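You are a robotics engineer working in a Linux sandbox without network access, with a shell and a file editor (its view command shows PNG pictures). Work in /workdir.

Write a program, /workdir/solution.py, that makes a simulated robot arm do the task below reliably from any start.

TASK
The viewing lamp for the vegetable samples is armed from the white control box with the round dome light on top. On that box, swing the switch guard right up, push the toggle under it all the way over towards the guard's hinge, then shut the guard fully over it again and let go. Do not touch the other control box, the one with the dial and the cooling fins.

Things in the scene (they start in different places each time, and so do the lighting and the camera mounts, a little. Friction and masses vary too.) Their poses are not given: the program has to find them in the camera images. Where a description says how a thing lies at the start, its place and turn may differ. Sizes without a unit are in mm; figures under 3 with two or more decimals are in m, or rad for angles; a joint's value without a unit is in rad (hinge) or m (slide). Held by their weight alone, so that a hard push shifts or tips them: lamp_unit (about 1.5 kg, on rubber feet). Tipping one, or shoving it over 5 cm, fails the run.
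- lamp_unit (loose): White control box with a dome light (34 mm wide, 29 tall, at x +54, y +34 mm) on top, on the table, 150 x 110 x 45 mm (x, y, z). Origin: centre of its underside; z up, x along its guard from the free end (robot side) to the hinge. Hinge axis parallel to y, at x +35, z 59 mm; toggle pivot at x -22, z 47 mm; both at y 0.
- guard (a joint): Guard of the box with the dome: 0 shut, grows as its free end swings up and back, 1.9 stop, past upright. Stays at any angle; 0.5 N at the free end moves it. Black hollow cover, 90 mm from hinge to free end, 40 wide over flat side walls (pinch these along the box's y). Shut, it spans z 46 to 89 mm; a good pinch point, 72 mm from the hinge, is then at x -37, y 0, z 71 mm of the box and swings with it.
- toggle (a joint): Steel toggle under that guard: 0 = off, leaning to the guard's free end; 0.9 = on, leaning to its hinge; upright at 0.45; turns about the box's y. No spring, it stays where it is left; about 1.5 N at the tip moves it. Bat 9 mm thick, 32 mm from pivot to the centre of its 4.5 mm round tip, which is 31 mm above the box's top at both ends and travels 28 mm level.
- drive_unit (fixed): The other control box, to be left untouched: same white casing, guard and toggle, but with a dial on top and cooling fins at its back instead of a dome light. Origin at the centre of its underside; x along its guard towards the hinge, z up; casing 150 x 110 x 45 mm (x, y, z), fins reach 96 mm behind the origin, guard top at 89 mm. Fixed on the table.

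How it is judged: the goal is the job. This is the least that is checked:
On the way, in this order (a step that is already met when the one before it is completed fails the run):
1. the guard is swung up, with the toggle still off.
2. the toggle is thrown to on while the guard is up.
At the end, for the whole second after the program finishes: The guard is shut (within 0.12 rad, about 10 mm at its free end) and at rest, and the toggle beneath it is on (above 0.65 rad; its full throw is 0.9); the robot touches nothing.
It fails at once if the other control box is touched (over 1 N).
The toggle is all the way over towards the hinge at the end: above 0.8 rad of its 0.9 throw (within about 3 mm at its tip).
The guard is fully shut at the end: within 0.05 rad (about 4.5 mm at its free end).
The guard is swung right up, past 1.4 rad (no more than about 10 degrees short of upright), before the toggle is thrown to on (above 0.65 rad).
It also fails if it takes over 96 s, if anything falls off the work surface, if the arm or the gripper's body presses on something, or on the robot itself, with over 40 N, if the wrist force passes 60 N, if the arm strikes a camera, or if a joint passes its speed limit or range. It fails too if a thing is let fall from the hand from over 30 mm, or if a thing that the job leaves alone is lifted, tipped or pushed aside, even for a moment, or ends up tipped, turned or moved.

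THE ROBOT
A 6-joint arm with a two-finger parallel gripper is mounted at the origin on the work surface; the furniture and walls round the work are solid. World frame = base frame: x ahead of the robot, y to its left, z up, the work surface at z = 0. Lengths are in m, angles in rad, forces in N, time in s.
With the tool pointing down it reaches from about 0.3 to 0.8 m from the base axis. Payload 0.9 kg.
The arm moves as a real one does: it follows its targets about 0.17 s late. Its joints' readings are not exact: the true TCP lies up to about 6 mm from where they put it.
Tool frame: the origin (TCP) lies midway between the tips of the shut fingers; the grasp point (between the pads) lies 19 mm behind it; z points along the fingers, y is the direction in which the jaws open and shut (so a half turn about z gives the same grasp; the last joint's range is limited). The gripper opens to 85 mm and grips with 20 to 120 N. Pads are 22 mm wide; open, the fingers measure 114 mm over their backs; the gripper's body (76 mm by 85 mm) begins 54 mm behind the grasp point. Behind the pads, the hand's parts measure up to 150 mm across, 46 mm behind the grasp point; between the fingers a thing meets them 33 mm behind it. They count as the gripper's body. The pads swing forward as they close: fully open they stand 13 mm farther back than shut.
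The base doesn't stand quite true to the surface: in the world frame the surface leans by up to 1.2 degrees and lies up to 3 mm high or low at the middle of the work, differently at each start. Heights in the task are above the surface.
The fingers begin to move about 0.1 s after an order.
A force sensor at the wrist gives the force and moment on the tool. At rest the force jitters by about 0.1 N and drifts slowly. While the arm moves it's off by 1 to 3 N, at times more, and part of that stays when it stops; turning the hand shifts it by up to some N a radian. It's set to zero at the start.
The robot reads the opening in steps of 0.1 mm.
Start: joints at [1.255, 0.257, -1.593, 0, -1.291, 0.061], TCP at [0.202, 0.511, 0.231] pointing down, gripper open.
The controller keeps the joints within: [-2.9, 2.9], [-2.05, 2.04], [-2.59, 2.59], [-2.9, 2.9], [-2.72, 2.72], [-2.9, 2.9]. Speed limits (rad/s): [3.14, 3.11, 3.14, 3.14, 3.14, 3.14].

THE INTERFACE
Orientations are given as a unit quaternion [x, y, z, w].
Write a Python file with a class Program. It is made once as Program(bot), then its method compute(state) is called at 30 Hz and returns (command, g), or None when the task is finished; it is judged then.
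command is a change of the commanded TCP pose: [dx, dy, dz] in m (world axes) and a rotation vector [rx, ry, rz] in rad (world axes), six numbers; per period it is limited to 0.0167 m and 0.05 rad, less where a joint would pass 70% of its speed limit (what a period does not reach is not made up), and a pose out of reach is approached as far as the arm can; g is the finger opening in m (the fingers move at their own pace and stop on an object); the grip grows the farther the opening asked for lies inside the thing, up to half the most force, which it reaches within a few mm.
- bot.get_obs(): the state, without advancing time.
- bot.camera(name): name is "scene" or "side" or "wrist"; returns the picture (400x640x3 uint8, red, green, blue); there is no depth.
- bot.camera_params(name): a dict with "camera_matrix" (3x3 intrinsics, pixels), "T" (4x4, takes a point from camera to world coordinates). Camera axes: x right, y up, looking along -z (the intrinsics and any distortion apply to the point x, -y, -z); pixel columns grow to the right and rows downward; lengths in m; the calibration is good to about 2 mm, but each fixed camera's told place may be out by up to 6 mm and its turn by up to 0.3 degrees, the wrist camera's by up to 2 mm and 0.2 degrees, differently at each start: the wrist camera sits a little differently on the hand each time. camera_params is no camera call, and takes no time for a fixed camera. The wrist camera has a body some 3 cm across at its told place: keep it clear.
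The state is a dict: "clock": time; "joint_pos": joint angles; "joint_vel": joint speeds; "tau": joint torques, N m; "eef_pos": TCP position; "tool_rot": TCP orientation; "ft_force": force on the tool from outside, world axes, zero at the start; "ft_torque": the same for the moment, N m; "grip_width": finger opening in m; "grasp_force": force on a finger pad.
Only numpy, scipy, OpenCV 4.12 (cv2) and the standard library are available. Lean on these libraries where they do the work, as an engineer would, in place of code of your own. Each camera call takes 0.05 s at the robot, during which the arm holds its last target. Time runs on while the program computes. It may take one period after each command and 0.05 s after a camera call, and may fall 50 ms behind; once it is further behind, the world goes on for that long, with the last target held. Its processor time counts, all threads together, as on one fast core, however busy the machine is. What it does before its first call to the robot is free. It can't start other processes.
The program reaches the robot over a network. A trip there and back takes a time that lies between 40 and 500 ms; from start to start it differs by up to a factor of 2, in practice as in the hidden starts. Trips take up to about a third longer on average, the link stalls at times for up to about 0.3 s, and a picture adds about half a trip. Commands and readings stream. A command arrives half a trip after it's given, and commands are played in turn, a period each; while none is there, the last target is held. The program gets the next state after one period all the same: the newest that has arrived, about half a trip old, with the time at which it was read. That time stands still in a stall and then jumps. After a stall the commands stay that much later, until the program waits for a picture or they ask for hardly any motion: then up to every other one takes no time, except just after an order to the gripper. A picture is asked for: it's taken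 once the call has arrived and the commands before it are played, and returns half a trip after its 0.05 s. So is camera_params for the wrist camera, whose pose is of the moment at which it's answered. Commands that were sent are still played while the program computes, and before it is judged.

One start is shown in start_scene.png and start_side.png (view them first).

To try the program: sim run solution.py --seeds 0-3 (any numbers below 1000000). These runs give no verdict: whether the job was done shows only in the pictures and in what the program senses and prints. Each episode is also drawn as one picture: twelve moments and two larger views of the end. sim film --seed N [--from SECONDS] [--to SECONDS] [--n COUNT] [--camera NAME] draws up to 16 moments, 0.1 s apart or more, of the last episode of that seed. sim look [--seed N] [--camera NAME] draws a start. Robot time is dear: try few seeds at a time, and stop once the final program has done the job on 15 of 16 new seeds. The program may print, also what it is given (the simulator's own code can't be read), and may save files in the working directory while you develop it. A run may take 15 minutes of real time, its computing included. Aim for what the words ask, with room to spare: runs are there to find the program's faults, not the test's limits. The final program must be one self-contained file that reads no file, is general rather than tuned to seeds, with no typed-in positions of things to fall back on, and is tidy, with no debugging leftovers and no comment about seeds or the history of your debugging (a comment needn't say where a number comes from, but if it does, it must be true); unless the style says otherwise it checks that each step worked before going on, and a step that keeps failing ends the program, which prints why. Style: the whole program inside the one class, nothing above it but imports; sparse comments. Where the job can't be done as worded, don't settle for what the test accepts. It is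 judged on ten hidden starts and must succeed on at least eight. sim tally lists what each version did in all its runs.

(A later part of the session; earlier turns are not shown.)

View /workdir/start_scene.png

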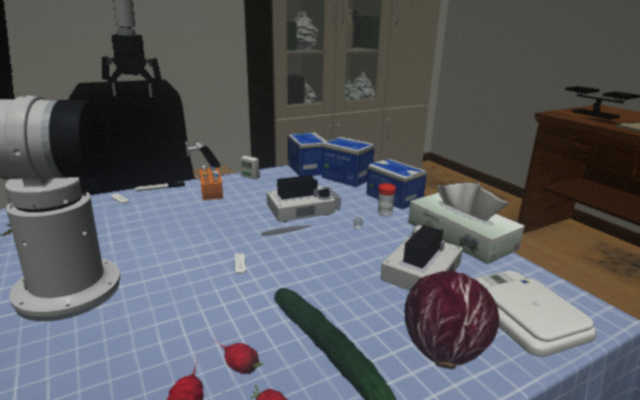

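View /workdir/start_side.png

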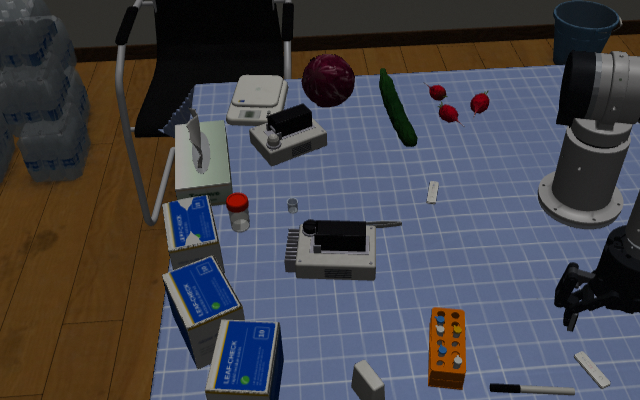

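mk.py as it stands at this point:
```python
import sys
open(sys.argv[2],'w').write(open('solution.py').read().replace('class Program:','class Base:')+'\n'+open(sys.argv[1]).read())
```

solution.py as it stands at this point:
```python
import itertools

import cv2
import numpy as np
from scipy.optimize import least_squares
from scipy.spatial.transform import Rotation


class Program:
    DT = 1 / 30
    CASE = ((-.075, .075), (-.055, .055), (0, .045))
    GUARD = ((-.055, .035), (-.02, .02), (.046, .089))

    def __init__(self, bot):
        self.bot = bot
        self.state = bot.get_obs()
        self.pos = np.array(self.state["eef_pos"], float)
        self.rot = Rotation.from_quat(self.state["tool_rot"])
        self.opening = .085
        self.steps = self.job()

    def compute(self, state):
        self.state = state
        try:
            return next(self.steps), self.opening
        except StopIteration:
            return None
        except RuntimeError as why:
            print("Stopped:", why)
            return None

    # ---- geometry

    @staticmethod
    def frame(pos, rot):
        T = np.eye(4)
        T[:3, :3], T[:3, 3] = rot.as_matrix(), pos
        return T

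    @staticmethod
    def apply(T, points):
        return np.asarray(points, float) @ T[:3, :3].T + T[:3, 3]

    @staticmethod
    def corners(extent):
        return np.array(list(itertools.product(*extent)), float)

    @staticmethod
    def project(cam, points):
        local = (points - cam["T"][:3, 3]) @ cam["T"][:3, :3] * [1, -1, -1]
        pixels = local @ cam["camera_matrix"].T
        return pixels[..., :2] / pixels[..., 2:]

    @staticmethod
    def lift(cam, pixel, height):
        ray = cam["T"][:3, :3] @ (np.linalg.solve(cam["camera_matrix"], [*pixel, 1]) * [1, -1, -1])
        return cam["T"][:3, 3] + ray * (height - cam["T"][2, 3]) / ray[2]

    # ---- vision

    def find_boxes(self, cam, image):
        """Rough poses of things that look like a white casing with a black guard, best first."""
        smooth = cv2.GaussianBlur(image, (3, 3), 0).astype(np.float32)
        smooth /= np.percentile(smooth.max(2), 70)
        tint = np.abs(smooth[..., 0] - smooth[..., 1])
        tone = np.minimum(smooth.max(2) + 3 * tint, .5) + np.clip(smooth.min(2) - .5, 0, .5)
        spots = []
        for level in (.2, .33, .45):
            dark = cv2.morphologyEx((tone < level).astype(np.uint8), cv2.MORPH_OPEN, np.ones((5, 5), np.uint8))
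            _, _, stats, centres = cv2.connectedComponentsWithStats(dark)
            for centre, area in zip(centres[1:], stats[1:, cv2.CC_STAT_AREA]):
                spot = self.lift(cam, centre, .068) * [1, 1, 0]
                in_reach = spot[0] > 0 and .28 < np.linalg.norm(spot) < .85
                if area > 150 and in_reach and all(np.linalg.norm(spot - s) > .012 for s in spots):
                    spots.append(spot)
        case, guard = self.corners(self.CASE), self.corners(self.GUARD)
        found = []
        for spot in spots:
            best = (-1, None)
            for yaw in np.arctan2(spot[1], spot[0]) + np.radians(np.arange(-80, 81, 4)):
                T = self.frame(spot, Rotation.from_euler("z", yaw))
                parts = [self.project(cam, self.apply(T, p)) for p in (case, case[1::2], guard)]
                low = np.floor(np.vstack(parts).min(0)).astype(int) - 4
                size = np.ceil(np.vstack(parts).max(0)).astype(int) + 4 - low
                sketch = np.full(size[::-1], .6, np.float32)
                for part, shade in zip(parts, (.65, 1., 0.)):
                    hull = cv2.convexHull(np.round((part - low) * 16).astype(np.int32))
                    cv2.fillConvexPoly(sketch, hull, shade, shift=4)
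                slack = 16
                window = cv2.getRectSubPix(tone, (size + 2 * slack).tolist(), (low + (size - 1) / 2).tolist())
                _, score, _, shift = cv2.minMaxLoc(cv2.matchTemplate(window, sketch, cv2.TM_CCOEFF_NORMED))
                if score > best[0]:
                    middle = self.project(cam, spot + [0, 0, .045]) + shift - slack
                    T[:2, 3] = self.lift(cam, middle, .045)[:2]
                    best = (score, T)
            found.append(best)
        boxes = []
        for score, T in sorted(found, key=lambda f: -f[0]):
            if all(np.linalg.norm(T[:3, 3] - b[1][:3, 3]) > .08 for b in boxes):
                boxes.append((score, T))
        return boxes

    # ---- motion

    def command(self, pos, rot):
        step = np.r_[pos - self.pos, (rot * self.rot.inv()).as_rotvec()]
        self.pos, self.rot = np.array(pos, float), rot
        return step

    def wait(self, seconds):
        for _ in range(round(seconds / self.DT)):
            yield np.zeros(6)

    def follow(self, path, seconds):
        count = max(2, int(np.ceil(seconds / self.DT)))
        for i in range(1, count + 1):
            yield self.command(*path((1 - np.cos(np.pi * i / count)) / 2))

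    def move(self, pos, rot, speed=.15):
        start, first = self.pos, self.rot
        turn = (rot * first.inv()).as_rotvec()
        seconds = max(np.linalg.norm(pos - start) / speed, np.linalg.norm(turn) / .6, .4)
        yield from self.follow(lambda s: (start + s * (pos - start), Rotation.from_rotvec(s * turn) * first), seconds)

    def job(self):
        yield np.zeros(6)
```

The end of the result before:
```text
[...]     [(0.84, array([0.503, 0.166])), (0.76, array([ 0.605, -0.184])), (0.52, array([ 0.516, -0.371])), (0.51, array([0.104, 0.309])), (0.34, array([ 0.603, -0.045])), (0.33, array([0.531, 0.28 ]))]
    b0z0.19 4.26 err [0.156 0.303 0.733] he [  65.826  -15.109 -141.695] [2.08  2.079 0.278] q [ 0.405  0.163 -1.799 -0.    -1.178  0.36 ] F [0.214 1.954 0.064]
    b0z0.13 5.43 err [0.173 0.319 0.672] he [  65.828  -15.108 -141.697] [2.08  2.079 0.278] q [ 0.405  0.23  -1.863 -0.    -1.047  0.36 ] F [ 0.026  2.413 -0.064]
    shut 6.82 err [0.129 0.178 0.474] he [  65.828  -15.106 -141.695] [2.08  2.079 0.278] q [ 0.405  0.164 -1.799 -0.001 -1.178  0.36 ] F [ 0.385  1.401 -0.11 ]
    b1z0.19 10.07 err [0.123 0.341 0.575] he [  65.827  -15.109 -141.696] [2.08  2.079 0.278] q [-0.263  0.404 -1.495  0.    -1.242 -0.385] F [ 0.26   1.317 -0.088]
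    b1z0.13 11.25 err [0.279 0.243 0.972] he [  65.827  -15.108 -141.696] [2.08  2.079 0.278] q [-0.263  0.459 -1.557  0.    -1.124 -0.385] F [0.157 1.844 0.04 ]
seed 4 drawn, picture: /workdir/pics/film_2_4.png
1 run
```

```bash
cd /workdir; python3 -c "
import cv2,numpy as np,pickle,glob
L=pickle.load(open(sorted(glob.glob('d/h_*'))[-1],'rb'))
I=[l[3][...,::-1] for l in L if l[1]=='wrist']
cv2.imwrite('m1.png',np.vstack([np.hstack(I[2*k:2*k+2]) for k in range(3)]))
cv2.imwrite('m2.png',cv2.resize(I[2][:,120:580],None,fx=3,fy=3,interpolation=cv2.INTER_CUBIC))
"
```

View /workdir/m1.png

View /workdir/m2.png

View /workdir/pics/film_2_4.png

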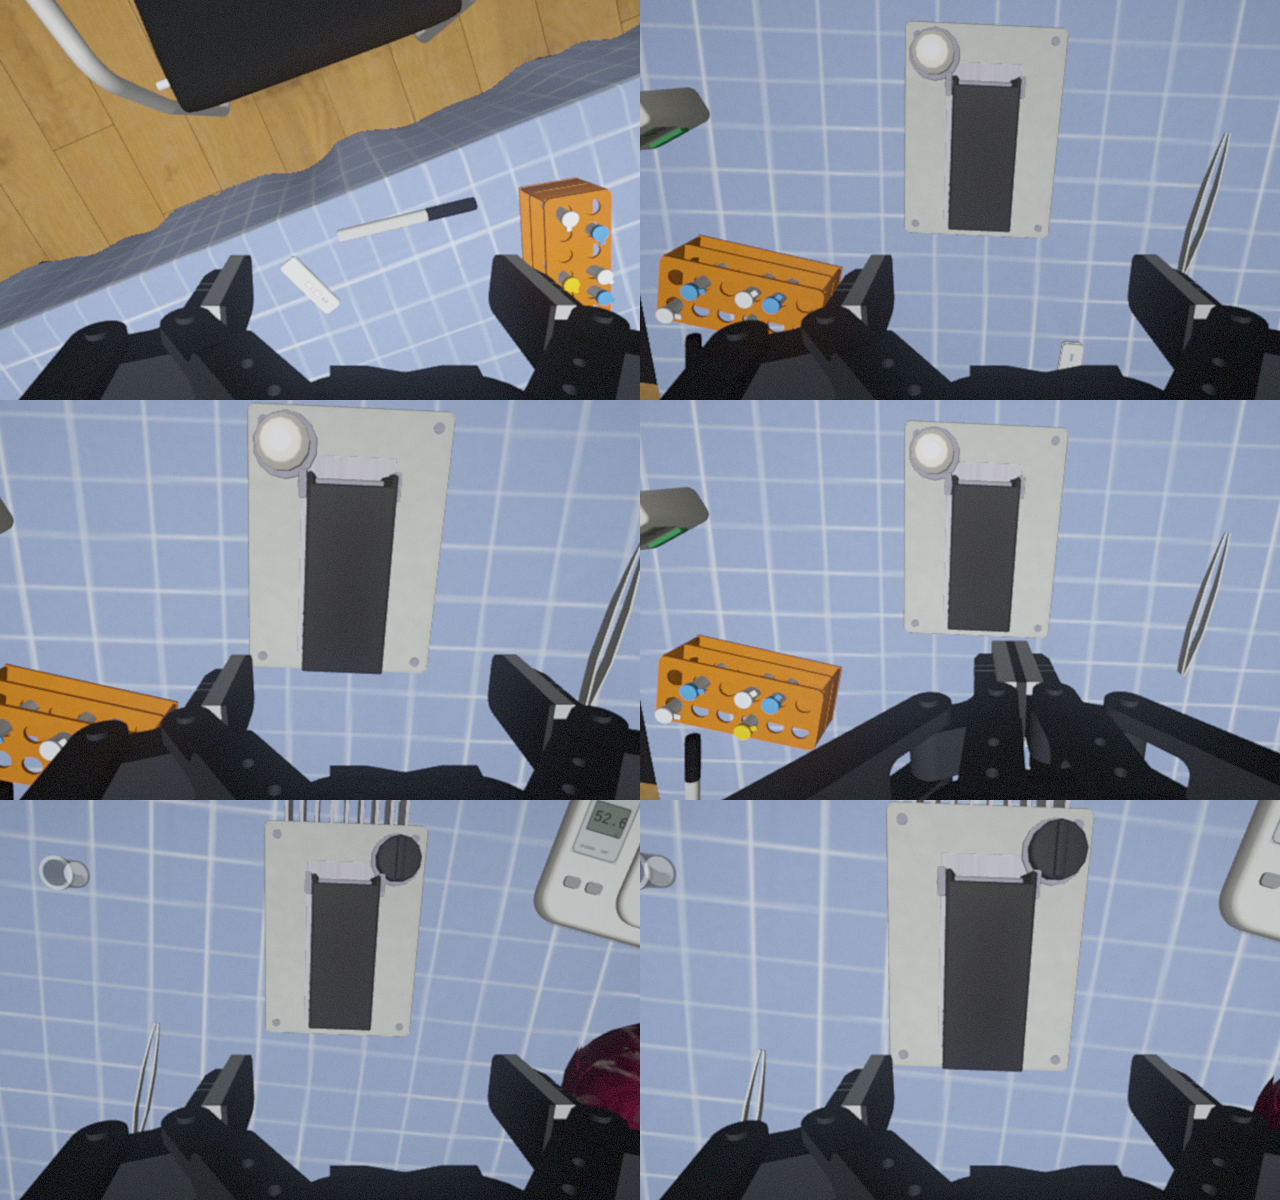

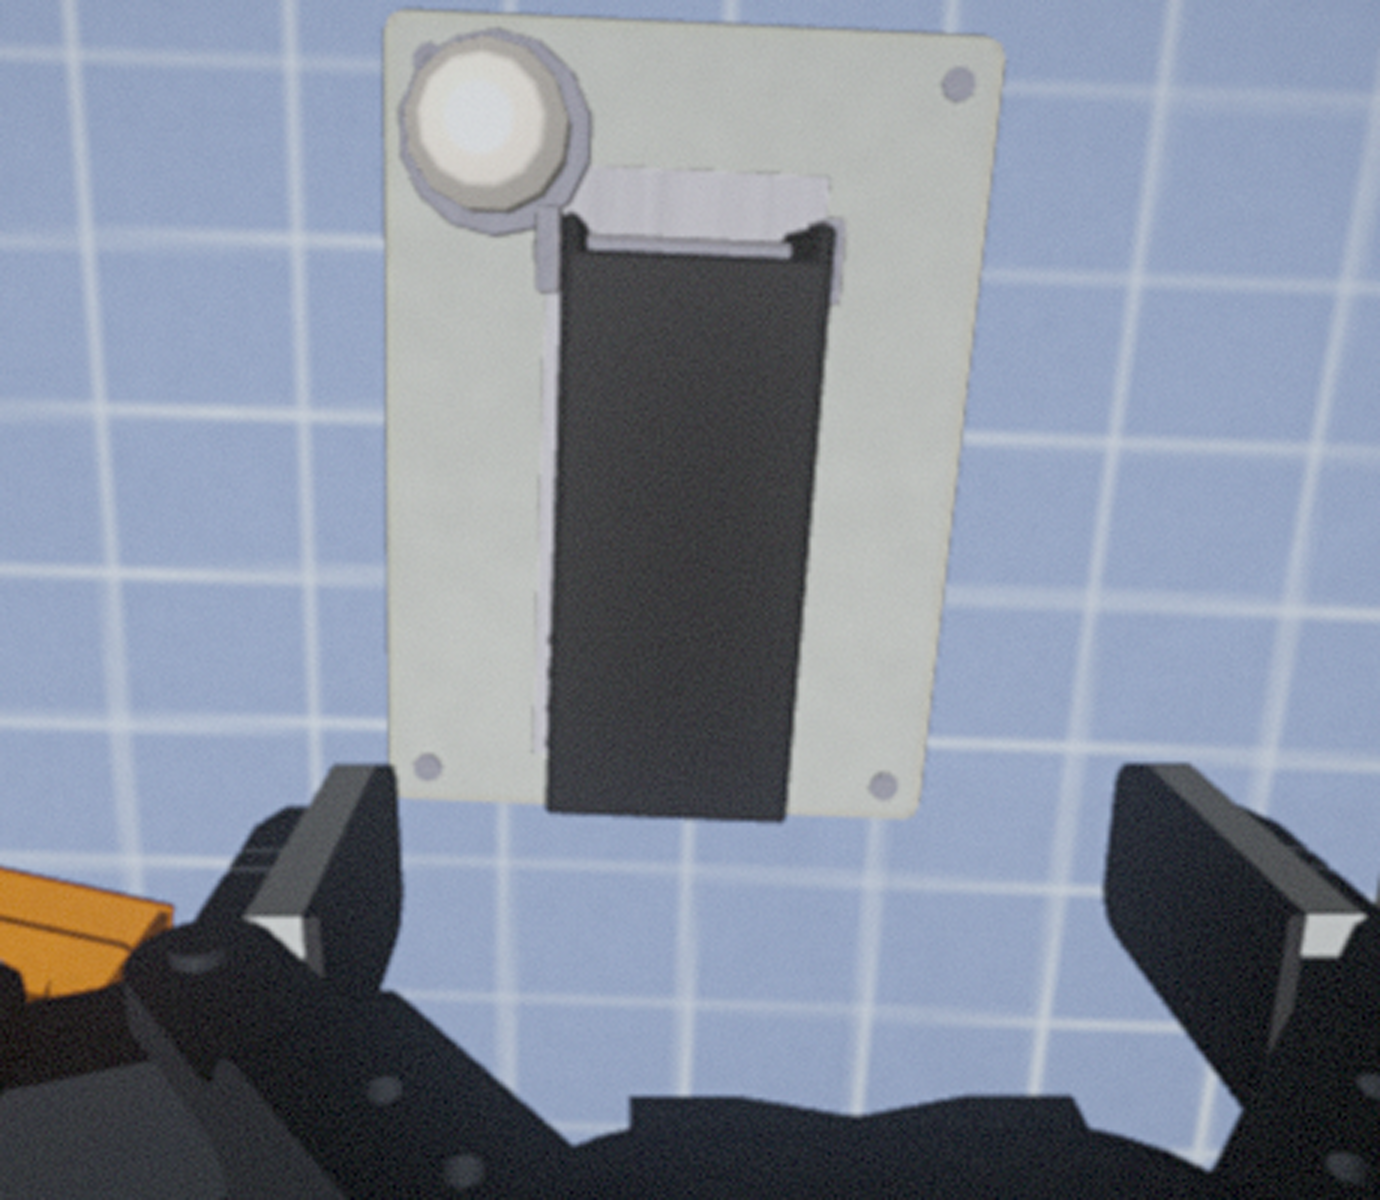

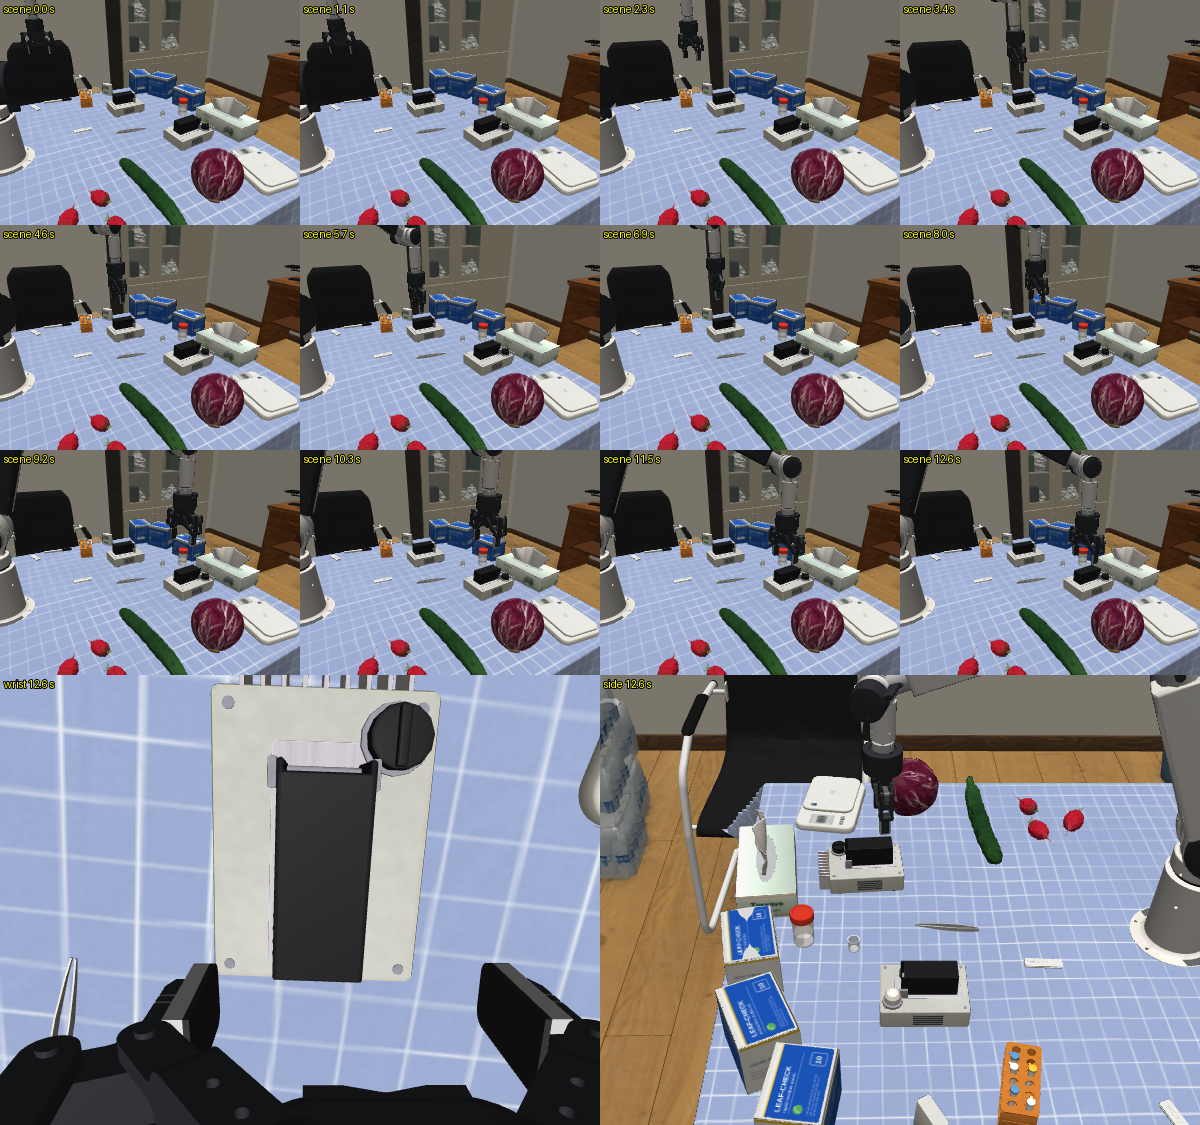

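```bash
cd /workdir; python3 - <<'E'
s=open('solution.py').read()
s=s.replace("from scipy.optimize","from scipy.ndimage import gaussian_filter1d, map_coordinates\nfrom scipy.optimize")
s=s.replace('''    # ---- motion
''','''    @staticmethod
    def sample(plane, pixels):
        return map_coordinates(plane, [pixels[..., 1], pixels[..., 0]], order=1, cval=np.nan)

    def find_edges(self, cam, plane, points, outward, reach):
        """Pixels near the points at which the plane's value falls fastest on the way outward."""
        pixels = self.project(cam, points)
        along = self.project(cam, points + .001 * np.cross(outward, [0, 0, 1])) - pixels
        normals = along[:, ::-1] * [1, -1] / np.linalg.norm(along, axis=1, keepdims=True)
        normals *= np.sign(np.sum(normals * (self.project(cam, points + .001 * outward) - pixels), 1))[:, None]
        offsets = np.arange(-reach, reach + .1, .25)
        profiles = self.sample(plane, pixels[:, None] + offsets[:, None] * normals[:, None])
        fall = np.nan_to_num(-gaussian_filter1d(profiles, 3, axis=1, order=1, mode="nearest"))
        strength = fall.max(1)
        return pixels + offsets[fall.argmax(1), None] * normals, normals, strength > .4 * np.median(strength)

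    def fit_box(self, cam, image, box, shut=True):
        """Fit the casing's top outline, and the shut guard's, to a wrist picture: pose and share of edges met."""
        image = cv2.GaussianBlur(image.astype(np.float32), (0, 0), .7)
        warmth, darkness = image[..., 0] - image[..., 2], -image.mean(2)
        t = np.linspace(0, 1, 24)[:, None]
        lines = [(warmth, (-.068, s * .055, .045), (.068, s * .055, .045), (0, s, 0)) for s in (1, -1)]
        lines += [(warmth, (.075, -.048, .045), (.075, .048, .045), (1, 0, 0))]
        lines += [(warmth, (-.075, s * .03, .045), (-.075, s * .05, .045), (-1, 0, 0)) for s in (1, -1)]
        if shut:
            lines += [(darkness, (-.05, s * .02, .089), (.015, s * .02, .089), (0, s, 0)) for s in (1, -1)]
            lines += [(darkness, (-.055, -.016, .089), (-.055, .016, .089), (-1, 0, 0))]
        model = [a + t * np.subtract(b, a) for _, a, b, _ in lines]
        points = np.vstack(model)

        def moved(x):
            return box @ self.frame(x[:3], Rotation.from_rotvec(x[3:]))

        def misfit(x):
            return np.sum((self.project(cam, self.apply(moved(x), points)) - pixels) * normals, 1)

        x = np.zeros(6)
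        for reach in (26, 12, 5, 3):
            T = moved(x)
            edges = [self.find_edges(cam, plane, self.apply(T, p), np.tile(T[:3, :3] @ out, (len(p), 1)), reach)
                     for (plane, _, _, out), p in zip(lines, model)]
            pixels, normals, seen = (np.concatenate(e) for e in zip(*edges))
            stiffness = 30 if reach < 10 else 300
            x = least_squares(lambda x: np.r_[misfit(x)[seen], stiffness * moved(x)[2, :2]], x, x_scale=.01,
                              loss="soft_l1" if reach > 10 else "cauchy", f_scale=reach / 6).x
        self.dbg=(pixels,misfit(x).reshape(-1,24))
        return moved(x), np.mean(seen & (np.abs(misfit(x)) < 1.2))

    # ---- motion
''')
open('solution.py','w').write(s)
E
cat > t3.py <<'E'
import cv2,numpy as np,pickle,glob,time
from solution import Program,Rotation
np.set_printoptions(precision=2,suppress=True,linewidth=200)
L=pickle.load(open(sorted(glob.glob('d/h_*'))[-1],'rb'))
P=Program.__new__(Program)
f=P.find_boxes(*L[2][2:4])
rng=np.random.default_rng(0)
for tag,c,p,im,st,*_ in L[3:]:
  for j in range(3):
    T=f[1 if 'b1' in tag else 0][1]
    if j: T=T@P.frame(rng.uniform(-1,1,3)*[.012,.012,.006],Rotation.from_euler('z',rng.uniform(-.1,.1)))
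    t=time.time();B,q=P.fit_box(p,im,T)
    print(tag,round(time.time()-t,2),round(q,2),B[:3,3]*1e3,Rotation.from_matrix(B[:3,:3]).as_euler('xyz',degrees=True),np.median(P.dbg[1],1))
print(p['camera_matrix'])
E
python3 t3.py
```

```text
b0z0.19 0.03 1.0 [500.14 170.6   -0.08] [-0.18 -0.36  0.15] [ 0.12  0.13 -0.   -0.   -0.01  0.   -0.01 -0.01]
b0z0.19 0.03 1.0 [500.14 170.6   -0.07] [-0.18 -0.35  0.16] [ 0.01  0.12 -0.    0.02 -0.01 -0.   -0.01 -0.02]
b0z0.19 0.03 1.0 [500.14 170.6   -0.07] [-0.18 -0.36  0.16] [ 0.12  0.13 -0.   -0.   -0.01  0.   -0.01  0.01]
b0z0.13 0.03 1.0 [499.97 170.85  -0.02] [-0.23 -0.64  0.21] [ 0.24  0.45  0.03  0.01  0.   -0.23 -0.23 -0.17]
b0z0.13 0.03 1.0 [499.95 170.87  -0.04] [-0.2  -0.64  0.19] [ 0.26  0.4   0.01  0.01 -0.   -0.27 -0.22 -0.18]
b0z0.13 0.04 0.57 [498.81 147.     1.9 ] [-1.26  1.15  0.16] [-0.14 -0.03  0.   -0.1   0.83 -0.19 -0.01 -0.18]
shut 0.03 1.0 [500.25 170.68   0.07] [-0.19 -0.37  0.14] [ 0.03  0.22 -0.02  0.   -0.01 -0.02  0.   -0.  ]
shut 0.03 1.0 [500.26 170.69   0.1 ] [-0.18 -0.37  0.14] [ 0.04  0.22  0.03  0.01 -0.02 -0.    0.01 -0.  ]
shut 0.03 1.0 [500.25 170.68   0.06] [-0.19 -0.37  0.14] [ 0.13  0.21 -0.05  0.   -0.   -0.01 -0.01 -0.02]
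b1z0.19 0.02 0.96 [ 602.71 -179.42   -0.08] [-0.41 -0.17  4.99] [ 0.26  0.25  0.02  0.   -0.01  0.    0.    0.01]
b1z0.19 0.03 0.96 [ 602.71 -179.42   -0.1 ] [-0.41 -0.18  4.99] [ 0.25  0.24  0.    0.01 -0.01 -0.01  0.01  0.01]
b1z0.19 0.02 0.96 [ 602.69 -179.43   -0.1 ] [-0.41 -0.16  4.99] [ 0.23  0.24 -0.03 -0.    0.02 -0.01 -0.01  0.01]
b1z0.13 0.03 0.95 [ 602.8  -179.02    0.03] [-0.41 -0.47  5.01] [ 0.25  0.31 -0.07 -0.03  0.02 -0.27 -0.21 -0.18]
b1z0.13 0.03 0.95 [ 602.8  -179.02    0.04] [-0.41 -0.46  5.01] [ 0.26  0.32 -0.14 -0.02  0.04 -0.25 -0.22 -0.18]
b1z0.13 0.03 0.95 [ 602.8  -179.02    0.03] [-0.41 -0.46  5.01] [ 0.26  0.33 -0.14 -0.02  0.03 -0.26 -0.21  0.02]
[[399.04   0.   326.68]
 [  0.   399.04 196.63]
 [  0.     0.     1.  ]]
```

```bash
cd /workdir; cat > p3.txt <<'E'
import pickle,time
class Program(Base):
    log=[];tr=[];tag=''
    def compute(s,st):
        r=Base.compute(s,st)
        s.tr.append((s.tag,st,s.pos.copy(),s.opening))
        if r is None: pickle.dump((s.log,s.tr,s.box),open(f'/workdir/d/m_{time.time_ns()}.pkl','wb'))
        return r
    def snap(s,c,tag):
        im=s.bot.camera(c);p=s.bot.camera_params(c);st=s.bot.get_obs()
        s.log.append((tag,c,p,im,st,s.pos.copy(),s.rot.as_quat()))
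        return p,im
    def go(s,p,speed=.15):
        yield from s.move(s.apply(s.box,p),Rotation.from_matrix(s.box[:3,:3])*Rotation.from_euler('x',np.pi),speed)
    def pinch(s,th):
        return np.array([.035,0,.059])+Rotation.from_euler('y',th).apply([-.072,0,.014])-[0,0,.017]
    def job(s):
        np.set_printoptions(precision=3,suppress=True,linewidth=200)
        f=s.find_boxes(*s.snap('side','s'))
        s.box=f[0][1]
        yield from s.go([-.035,0,.19],.2); yield from s.wait(1)
        s.box,q=s.fit_box(*s.snap('wrist','h'),s.box);print(q)
        s.opening=.06
        s.tag='down'
        yield from s.go([-.035,0,.11]);yield from s.go(s.pinch(0),.08); yield from s.wait(1)
        s.snap('wrist','pre')
        s.tag='close'
        for o in np.arange(.046,.035,-.001):
            s.opening=o; yield from s.wait(.7)
            print(o,s.state['grip_width'],s.state['grasp_force'],s.state['ft_force'])
            if s.state['grasp_force']>4: break
        s.snap('wrist','pinch')
        s.tag='up'
        yield from s.follow(lambda u:(s.apply(s.box,s.pinch(1.7*u)),s.rot),4); yield from s.wait(.7)
        s.snap('wrist','up')
        s.opening=.06;s.tag='rel'; yield from s.wait(.8)
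        yield from s.go([.056,0,.19]); yield from s.go([-.035,0,.19]); s.opening=.002; yield from s.wait(.8)
        s.snap('wrist','open');s.snap('side','open')
        yield from s.go([-.062,0,.12]);yield from s.wait(.6);s.snap('wrist','open2')
        yield from s.go([-.062,0,.067],.08);yield from s.wait(.8)
        s.tag='push';f0=s.state['ft_force']
        for x in np.arange(-.062,-.019,.0002):
            yield s.command(s.apply(s.box,[x,0,.067]),s.rot)
            if (f0-s.state['ft_force'])@s.box[:3,0]>5: break
        yield from s.wait(.8);s.snap('wrist','pushed')
        s.tag='back'
        yield from s.go([-.035,0,.067]);yield from s.go([-.035,0,.19]);yield from s.wait(.6)
        s.snap('wrist','on')
E
python3 mk.py p3.txt probe.py; sim run probe.py --seeds 4
cat > pl.py <<'E'
import cv2,numpy as np,pickle,glob,sys
np.set_printoptions(precision=2,suppress=True,linewidth=200)
L,tr,box=pickle.load(open(sorted(glob.glob('d/m_*'))[-1],'rb'))
I=[l[3][...,::-1] for l in L]
while len(I)%2:I.append(I[0]*0)
cv2.imwrite('m1.png',np.vstack([np.hstack(I[2*k:2*k+2]) for k in range(len(I)//2)]))
R=box[:3,:3]
for tag,st,pos,o in tr[::6]:
    if tag: print(tag,round(st['clock'],2),(pos-box[:3,3])@R*1e3,(st['eef_pos']-box[:3,3])@R*1e3,st['ft_force']@R,round(o*1e3,1),round(st['grip_width']*1e3,1),round(st['grasp_force'],1))
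E
python3 pl.py
```

View /workdir/m1.png

```text
seed 4: ran (34.33 s, 0.36 s of it while the program computed)
  peaks (forces smoothed over 0.04 s; joint_speed as a share of its limit): {'wrist_N': 11.45, 'joint_speed': 0.2}
  printed:
    1.0
    0.046 0.046032 0.0 [ 0.228  1.524 -0.186]
    0.045 0.045024 0.0 [ 0.457  1.676 -0.017]
    0.044 0.044016 0.0 [ 0.411  1.881 -0.041]
    0.043 0.043008 0.29354922473430634 [0.253 2.417 0.536]
    0.041999999999999996 0.042 1.2019367516040802 [-0.347  4.007  2.264]
    0.040999999999999995 0.041104 2.2901715338230133 [-1.     6.189  3.854]
    0.039999999999999994 0.040096 2.9940269887447357 [-1.108  7.771  4.412]
    0.03899999999999999 0.039648 33.19834649562836 [-2.272  7.821  7.916]
seed 4 drawn, picture: /workdir/pics/film_3_4.png
1 run
down 3.66 [-31.26  -7.17 189.5 ] [-31.17  -6.85 190.72] [0.46 1.88 0.03] 60.0 85.0 0.0
down 3.97 [-32.6   -4.61 161.07] [-31.12  -6.96 190.71] [0.41 1.68 0.13] 60.0 85.0 0.0
down 4.24 [-34.51  -0.94 120.46] [-29.91  -6.58 182.87] [ 0.42  0.89 -0.94] 60.0 60.0 0.0
down 4.44 [-35.04   0.   108.8 ] [-30.37  -5.32 165.56] [0.59 0.5  0.12] 60.0 60.0 0.0
down 4.64 [-35.63  -0.    92.86] [-33.2   -2.2  128.03] [ 1.02  1.2  -1.11] 60.0 60.0 0.0
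down 4.84 [-36.5   0.   69.5] [-34.38  -0.48 110.93] [0.65 2.09 1.04] 60.0 60.0 0.0
down 5.04 [-36.99   0.    56.3 ] [-34.65   0.33  96.39] [ 0.55  1.95 -0.02] 60.0 60.0 0.0
down 5.24 [-37.   0.  56.] [-36.23   0.21  73.53] [ 1.12  1.94 -1.12] 60.0 60.0 0.0
down 5.44 [-37.   0.  56.] [-37.17   0.08  58.91] [-0.3   1.93 -0.42] 60.0 60.0 0.0
down 5.64 [-37.   0.  56.] [-36.7    0.34  57.07] [0.43 2.07 0.  ] 60.0 60.0 0.0
down 5.84 [-37.   0.  56.] [-36.72   0.34  56.83] [ 0.29  1.9  -0.05] 60.0 60.0 0.0
down 6.04 [-37.   0.  56.] [-36.82   0.3   56.63] [ 0.35  1.84 -0.09] 60.0 60.0 0.0
close 6.43 [-37.   0.  56.] [-36.87   0.28  56.55] [ 0.27  1.44 -0.06] 46.0 60.0 0.0
close 6.63 [-37.   0.  56.] [-36.87   0.28  56.55] [0.17 1.48 0.04] 46.0 46.0 0.0
close 6.83 [-37.   0.  56.] [-36.87   0.28  56.55] [ 0.22  1.58 -0.16] 46.0 46.0 0.0
close 7.03 [-37.   0.  56.] [-36.87   0.28  56.55] [ 0.15  1.57 -0.01] 45.0 46.0 0.0
close 7.23 [-37.   0.  56.] [-36.87   0.28  56.55] [ 0.46  1.7  -0.01] 45.0 45.0 0.0
close 7.43 [-37.   0.  56.] [-36.87   0.28  56.55] [0.44 1.73 0.01] 45.0 45.0 0.0
close 7.63 [-37.   0.  56.] [-36.87   0.28  56.55] [ 0.25  1.52 -0.16] 45.0 45.0 0.0
close 7.83 [-37.   0.  56.] [-36.87   0.28  56.55] [0.43 1.59 0.03] 44.0 45.0 0.0
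close 8.03 [-37.   0.  56.] [-36.87   0.28  56.55] [0.39 1.88 0.02] 44.0 44.0 0.0
close 8.23 [-37.   0.  56.] [-36.87   0.28  56.55] [ 0.44  1.7  -0.08] 44.0 44.0 0.0
close 8.43 [-37.   0.  56.] [-36.86   0.28  56.55] [ 0.66  1.78 -0.04] 43.0 44.0 0.0
close 8.63 [-37.   0.  56.] [-36.86   0.29  56.56] [0.08 2.16 0.47] 43.0 43.0 0.3
close 8.83 [-37.   0.  56.] [-36.86   0.29  56.56] [0.08 2.35 0.53] 43.0 43.0 0.3
close 9.03 [-37.   0.  56.] [-36.87   0.29  56.56] [0.4  2.27 0.52] 43.0 43.0 0.3
close 9.23 [-37.   0.  56.] [-36.87   0.29  56.56] [0.34 2.27 0.62] 42.0 43.0 0.3
close 9.43 [-37.   0.  56.] [-36.85   0.7   56.59] [-0.32  4.2   2.03] 42.0 42.0 1.2
close 9.63 [-37.   0.  56.] [-36.85   0.7   56.58] [-0.24  4.19  2.24] 42.0 42.0 1.2
close 9.83 [-37.   0.  56.] [-36.85   0.7   56.58] [-0.24  3.96  2.19] 41.0 42.0 1.2
close 10.03 [-37.   0.  56.] [-36.82   0.99  56.62] [-0.75  6.52  4.03] 41.0 41.1 2.4
close 10.23 [-37.   0.  56.] [-36.81   1.01  56.61] [-0.85  6.42  3.94] 41.0 41.1 2.3
close 10.43 [-37.   0.  56.] [-36.81   1.02  56.61] [-1.08  6.3   3.99] 41.0 41.1 2.3
close 10.63 [-37.   0.  56.] [-36.81   1.01  56.61] [-0.94  6.31  3.91] 40.0 41.1 2.3
close 10.83 [-37.   0.  56.] [-36.74   1.2   56.63] [-0.9   7.66  4.75] 40.0 40.1 3.0
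close 11.03 [-37.   0.  56.] [-36.74   1.2   56.63] [-1.11  7.77  4.75] 40.0 40.1 3.0
close 11.23 [-37.   0.  56.] [-36.74   1.2   56.63] [-0.96  7.69  4.73] 39.0 40.1 3.0
close 11.43 [-37.   0.  56.] [-36.74   1.24  56.66] [-2.27  7.81  8.07] 39.0 39.6 33.2
close 11.63 [-37.   0.  56.] [-36.74   1.24  56.66] [-2.39  7.86  8.09] 39.0 39.6 33.2
close 11.83 [-37.   0.  56.] [-36.73   1.24  56.66] [-2.14  7.71  8.1 ] 39.0 39.6 33.2
up 12.22 [-36.9    0.    56.52] [-36.74   1.24  56.66] [-2.27  7.8   8.06] 39.0 39.6 33.2
up 12.43 [-36.47  -0.    58.51] [-36.74   1.24  56.66] [-2.23  8.06  7.97] 39.0 39.6 33.2
up 12.62 [-35.6   -0.    61.91] [-36.76   1.23  56.67] [-0.76  8.42  7.3 ] 39.0 39.6 33.2
up 12.82 [-34.11   0.    66.57] [-37.23   0.93  57.1 ] [ 4.66  3.89 -3.6 ] 39.0 39.6 33.5
up 13.03 [-31.81   0.    72.28] [-38.54   0.02  61.45] [ 1.08 -0.24 -8.54] 39.0 39.6 33.8
up 13.22 [-28.48  -0.    78.74] [-34.65   0.07  69.61] [-2.87  0.91 -7.66] 39.0 39.6 33.5
up 13.43 [-23.99   0.    85.6 ] [-29.99   0.17  77.06] [-2.74  2.27 -6.88] 39.0 39.6 33.3
up 13.62 [-18.25  -0.    92.44] [-25.31   0.13  84.12] [-3.37  2.22 -7.49] 39.0 39.6 33.1
up 13.82 [-11.33  -0.    98.87] [-19.47   0.11  91.35] [-0.99 -0.14 -8.94] 39.0 39.6 33.1
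up 14.03 [ -3.4   -0.   104.49] [-12.36   0.24  99.63] [ -1.91   0.61 -10.02] 39.0 39.6 33.1
up 14.22 [  5.24  -0.   109.04] [ -5.13   0.21 104.52] [ -1.57   1.2  -10.91] 39.0 39.6 33.1
up 14.43 [ 14.21  -0.   112.34] [  2.96   0.34 108.46] [ -1.73   1.24 -10.72] 39.0 39.6 33.0
up 14.62 [ 23.11   0.   114.38] [ 12.05   0.3  112.08] [ -1.59   2.27 -10.39] 39.0 39.6 33.0
up 14.82 [ 31.53   0.   115.27] [ 20.79   0.27 114.28] [ -1.26   1.07 -11.33] 39.0 39.6 33.0
up 15.03 [ 39.13  -0.   115.23] [ 29.33   0.28 115.48] [ -1.14   1.08 -11.55] 39.0 39.6 33.0
up 15.22 [ 45.64   0.   114.57] [ 37.15   0.27 115.7 ] [ -1.32   1.67 -11.55] 39.0 39.6 33.0
up 15.43 [ 50.88   0.   113.61] [ 43.89   0.24 115.27] [ -1.75   1.98 -10.13] 39.0 39.6 33.0
up 15.62 [ 54.74   0.   112.64] [ 49.53   0.24 114.39] [ -2.2    1.77 -10.56] 39.0 39.6 33.0
up 15.82 [ 57.17   0.   111.92] [ 53.78   0.24 113.43] [ -2.12   1.61 -10.66] 39.0 39.6 33.1
up 16.02 [ 58.14  -0.   111.6 ] [ 56.59   0.27 112.64] [ -1.97   1.26 -10.89] 39.0 39.6 33.1
up 16.23 [ 58.16  -0.   111.6 ] [ 57.95   0.3  112.21] [ -2.26   1.87 -10.55] 39.0 39.6 33.1
up 16.43 [ 58.16  -0.   111.6 ] [ 58.21   0.31 112.17] [ -2.38   1.23 -10.63] 39.0 39.6 33.1
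up 16.62 [ 58.16  -0.   111.6 ] [ 58.24   0.31 112.16] [ -2.04   1.29 -10.56] 39.0 39.6 33.1
rel 17.01 [ 58.16  -0.   111.6 ] [ 58.26   0.31 112.14] [ -2.26   1.44 -10.4 ] 60.0 39.6 33.1
rel 17.21 [ 58.16  -0.   111.6 ] [ 60.03   0.94 113.62] [0.47 1.79 0.84] 60.0 50.4 0.0
rel 17.41 [ 58.16  -0.   111.6 ] [ 60.5   1.1 114. ] [ 0.19  1.59 -0.13] 60.0 60.0 0.0
rel 17.61 [ 58.16  -0.   111.6 ] [ 60.5   1.1 114. ] [0.51 1.55 0.06] 60.0 60.0 0.0
rel 17.81 [ 58.08  -0.   114.58] [ 60.5   1.1 114. ] [0.61 1.75 0.06] 60.0 60.0 0.0
rel 18.01 [ 57.08  -0.   150.8 ] [ 60.03   0.92 114.29] [ 0.95  1.52 -0.78] 60.0 60.0 0.0
rel 18.21 [ 56.08   0.   187.02] [ 58.01  -0.03 139.52] [-0.05  0.79 -1.27] 60.0 60.0 0.0
rel 18.41 [ 46.41   0.   190.  ] [ 58.43  -0.15 178.18] [-1.08  0.91  1.85] 60.0 60.0 0.0
rel 18.61 [  6.74   0.   190.  ] [ 52.85  -0.84 190.29] [1.28 1.79 0.57] 60.0 60.0 0.0
rel 18.81 [-29.52   0.   190.  ] [ 18.74  -1.   190.91] [-0.09  0.78 -1.5 ] 60.0 60.0 0.0
rel 19.01 [-35.   0. 190.] [-18.69  -0.46 192.47] [0.4  1.79 0.03] 2.0 60.0 0.0
rel 19.21 [-35.   0. 190.] [-32.42   0.01 191.93] [-0.21  1.59  0.05] 2.0 45.6 0.0
rel 19.41 [-35.   0. 190.] [-34.4    0.   190.29] [0.24 1.56 0.1 ] 2.0 15.5 0.0
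rel 19.61 [-35.   0. 190.] [-34.75   0.18 190.4 ] [0.42 1.85 0.18] 2.0 2.0 0.0
rel 20.12 [-37.28   0.   184.1 ] [-34.89   0.31 190.54] [0.19 2.17 0.3 ] 2.0 2.0 0.0
rel 20.32 [-51.13  -0.   148.17] [-36.14   0.48 186.45] [0.62 0.96 1.01] 2.0 2.0 0.0
rel 20.52 [-61.74  -0.   120.67] [-46.33   0.78 161.17] [0.43 1.73 0.83] 2.0 2.0 0.0
rel 20.72 [-62.  -0. 120.] [-58.92   0.57 130.52] [-0.44  0.77 -0.55] 2.0 2.0 0.0
rel 20.92 [-62.  -0. 120.] [-61.31   0.69 122.49] [-0.32  1.52 -0.25] 2.0 2.0 0.0
rel 21.12 [-62.  -0. 120.] [-61.65   0.56 121.14] [-0.29  1.88  0.24] 2.0 2.0 0.0
rel 21.5 [-62.    -0.   112.24] [-61.83   0.31 120.59] [-0.19  1.88  0.38] 2.0 2.0 0.0
rel 21.7 [-62.    -0.    89.35] [-61.47   0.5  115.05] [-0.    1.29  0.61] 2.0 2.0 0.0
rel 21.9 [-62.    -0.    69.89] [-61.88   0.45  94.97] [-0.14  2.15  0.04] 2.0 2.0 0.0
rel 22.1 [-62.  -0.  67.] [-62.35   0.35  74.88] [-0.21  1.78  0.12] 2.0 2.0 0.0
rel 22.3 [-62.  -0.  67.] [-62.15   0.48  68.19] [ 0.55  1.91 -0.23] 2.0 2.0 0.0
rel 22.5 [-62.  -0.  67.] [-61.79   0.65  67.98] [0.39 2.14 0.17] 2.0 2.0 0.0
rel 22.7 [-62.  -0.  67.] [-61.87   0.61  67.73] [0.21 2.03 0.15] 2.0 2.0 0.0
push 22.9 [-61.6  -0.   67. ] [-61.93   0.59  67.58] [0.28 2.05 0.06] 2.0 2.0 0.0
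push 23.1 [-60.4   0.   67. ] [-61.98   0.56  67.45] [ 0.29  1.99 -0.01] 2.0 2.0 0.0
push 23.3 [-59.2   0.   67. ] [-62.31   0.12  66.39] [-0.08  1.9   0.32] 2.0 2.0 0.0
push 23.5 [-58.   0.  67.] [-60.29   0.07  66.72] [0.12 1.89 0.17] 2.0 2.0 0.0
push 23.7 [-56.8  -0.   67. ] [-58.02   0.39  67.28] [0.07 1.77 0.07] 2.0 2.0 0.0
push 23.9 [-55.6  -0.   67. ] [-56.92   0.3   67.45] [ 0.3   1.75 -0.05] 2.0 2.0 0.0
push 24.1 [-54.4   0.   67. ] [-55.76   0.28  67.51] [0.31 1.63 0.09] 2.0 2.0 0.0
push 24.3 [-53.2   0.   67. ] [-54.57   0.26  67.53] [0.11 1.76 0.12] 2.0 2.0 0.0
push 24.5 [-52.   0.  67.] [-53.38   0.26  67.54] [ 0.29  1.98 -0.33] 2.0 2.0 0.0
push 24.7 [-50.8  -0.   67. ] [-52.19   0.25  67.54] [0.45 2.24 0.2 ] 2.0 2.0 0.0
push 24.9 [-49.6  -0.   67. ] [-50.99   0.25  67.55] [ 0.07  1.94 -0.23] 2.0 2.0 0.0
push 25.1 [-48.4  -0.   67. ] [-49.79   0.24  67.55] [ 0.27  1.56 -0.01] 2.0 2.0 0.0
push 25.3 [-47.2   0.   67. ] [-48.59   0.24  67.54] [-0.07  1.84 -0.31] 2.0 2.0 0.0
push 25.5 [-46.   0.  67.] [-47.38   0.24  67.55] [-0.02  1.34 -0.2 ] 2.0 2.0 0.0
push 25.7 [-44.8  -0.   67. ] [-46.18   0.24  67.55] [0.6  1.72 0.01] 2.0 2.0 0.0
push 25.9 [-43.6  -0.   67. ] [-44.98   0.23  67.55] [0.48 1.62 0.46] 2.0 2.0 0.0
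push 26.1 [-42.4  -0.   67. ] [-43.78   0.23  67.55] [0.21 1.95 0.26] 2.0 2.0 0.0
push 26.3 [-41.2   0.   67. ] [-42.58   0.23  67.55] [ 0.41  2.04 -0.15] 2.0 2.0 0.0
push 26.5 [-40.   0.  67.] [-41.38   0.22  67.55] [-0.47  1.85 -0.21] 2.0 2.0 0.0
push 26.7 [-38.8   0.   67. ] [-40.17   0.22  67.55] [ 0.07  1.78 -0.12] 2.0 2.0 0.0
push 26.9 [-37.6  -0.   67. ] [-38.98   0.22  67.55] [-0.34  2.08  0.2 ] 2.0 2.0 0.0
push 27.1 [-36.4  -0.   67. ] [-37.77   0.22  67.55] [-0.06  2.08  0.21] 2.0 2.0 0.0
push 27.3 [-35.2   0.   67. ] [-36.57   0.21  67.55] [0.19 1.94 0.34] 2.0 2.0 0.0
push 27.5 [-34.   0.  67.] [-35.37   0.21  67.55] [0.32 1.65 0.37] 2.0 2.0 0.0
push 27.7 [-32.8   0.   67. ] [-34.17   0.21  67.55] [0.09 1.92 0.3 ] 2.0 2.0 0.0
push 27.9 [-31.6  -0.   67. ] [-32.97   0.21  67.55] [-0.05  1.74  0.36] 2.0 2.0 0.0
push 28.1 [-30.4  -0.   67. ] [-31.77   0.2   67.55] [-0.01  1.66  0.1 ] 2.0 2.0 0.0
push 28.3 [-29.2  -0.   67. ] [-30.57   0.2   67.55] [ 0.    1.12 -0.16] 2.0 2.0 0.0
push 28.5 [-28.   0.  67.] [-29.36   0.2   67.55] [ 0.34  1.16 -0.25] 2.0 2.0 0.0
push 28.7 [-26.8   0.   67. ] [-28.16   0.2   67.55] [0.05 1.35 0.35] 2.0 2.0 0.0
push 28.9 [-25.6  -0.   67. ] [-26.96   0.19  67.55] [ 0.11  1.75 -0.07] 2.0 2.0 0.0
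push 29.1 [-24.4  -0.   67. ] [-25.82   0.28  67.54] [0.33 2.31 0.23] 2.0 2.0 0.0
push 29.3 [-23.2  -0.   67. ] [-24.61   0.28  67.54] [ 0.12  1.13 -0.05] 2.0 2.0 0.0
push 29.5 [-22.   0.  67.] [-23.41   0.28  67.54] [-0.03  1.71 -0.33] 2.0 2.0 0.0
push 29.7 [-20.8   0.   67. ] [-22.21   0.27  67.54] [ 0.12  1.67 -0.19] 2.0 2.0 0.0
push 29.9 [-19.6   0.   67. ] [-21.     0.27  67.54] [0.07 1.26 0.2 ] 2.0 2.0 0.0
push 30.1 [-19.2  -0.   67. ] [-19.8    0.27  67.54] [-0.02  1.89  0.11] 2.0 2.0 0.0
push 30.3 [-19.2  -0.   67. ] [-19.17   0.25  67.51] [ 0.31  1.93 -0.15] 2.0 2.0 0.0
push 30.5 [-19.2  -0.   67. ] [-19.09   0.27  67.55] [ 0.17  1.97 -0.37] 2.0 2.0 0.0
push 30.7 [-19.2  -0.   67. ] [-19.08   0.27  67.56] [ 0.19  2.16 -0.26] 2.0 2.0 0.0
back 31.08 [-23.15  -0.    67.  ] [-19.08   0.27  67.56] [ 0.09  2.13 -0.54] 2.0 2.0 0.0
back 31.28 [-33.94   0.    67.  ] [-20.19  -0.21  67.04] [1.14 1.56 0.34] 2.0 2.0 0.0
back 31.48 [-35.    -0.    74.61] [-30.71  -1.15  66.78] [-0.15  1.78 -0.24] 2.0 2.0 0.0
back 31.68 [-35.    0.  109.5] [-34.05   0.09  72.01] [0.23 2.14 0.18] 2.0 2.0 0.0
back 31.88 [-35.     0.   154.69] [-36.66  -0.77  98.34] [ 0.62  2.19 -1.42] 2.0 2.0 0.0
back 32.08 [-35.    -0.   185.68] [-35.82  -0.31 141.28] [ 0.41  1.01 -0.28] 2.0 2.0 0.0
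back 32.28 [-35.   0. 190.] [-35.4   -0.12 176.86] [0.55 0.96 0.38] 2.0 2.0 0.0
back 32.48 [-35.   0. 190.] [-35.26   0.04 188.51] [ 0.13  1.84 -0.37] 2.0 2.0 0.0
back 32.68 [-35.   0. 190.] [-35.26   0.08 189.57] [ 0.34  1.72 -0.28] 2.0 2.0 0.0
```

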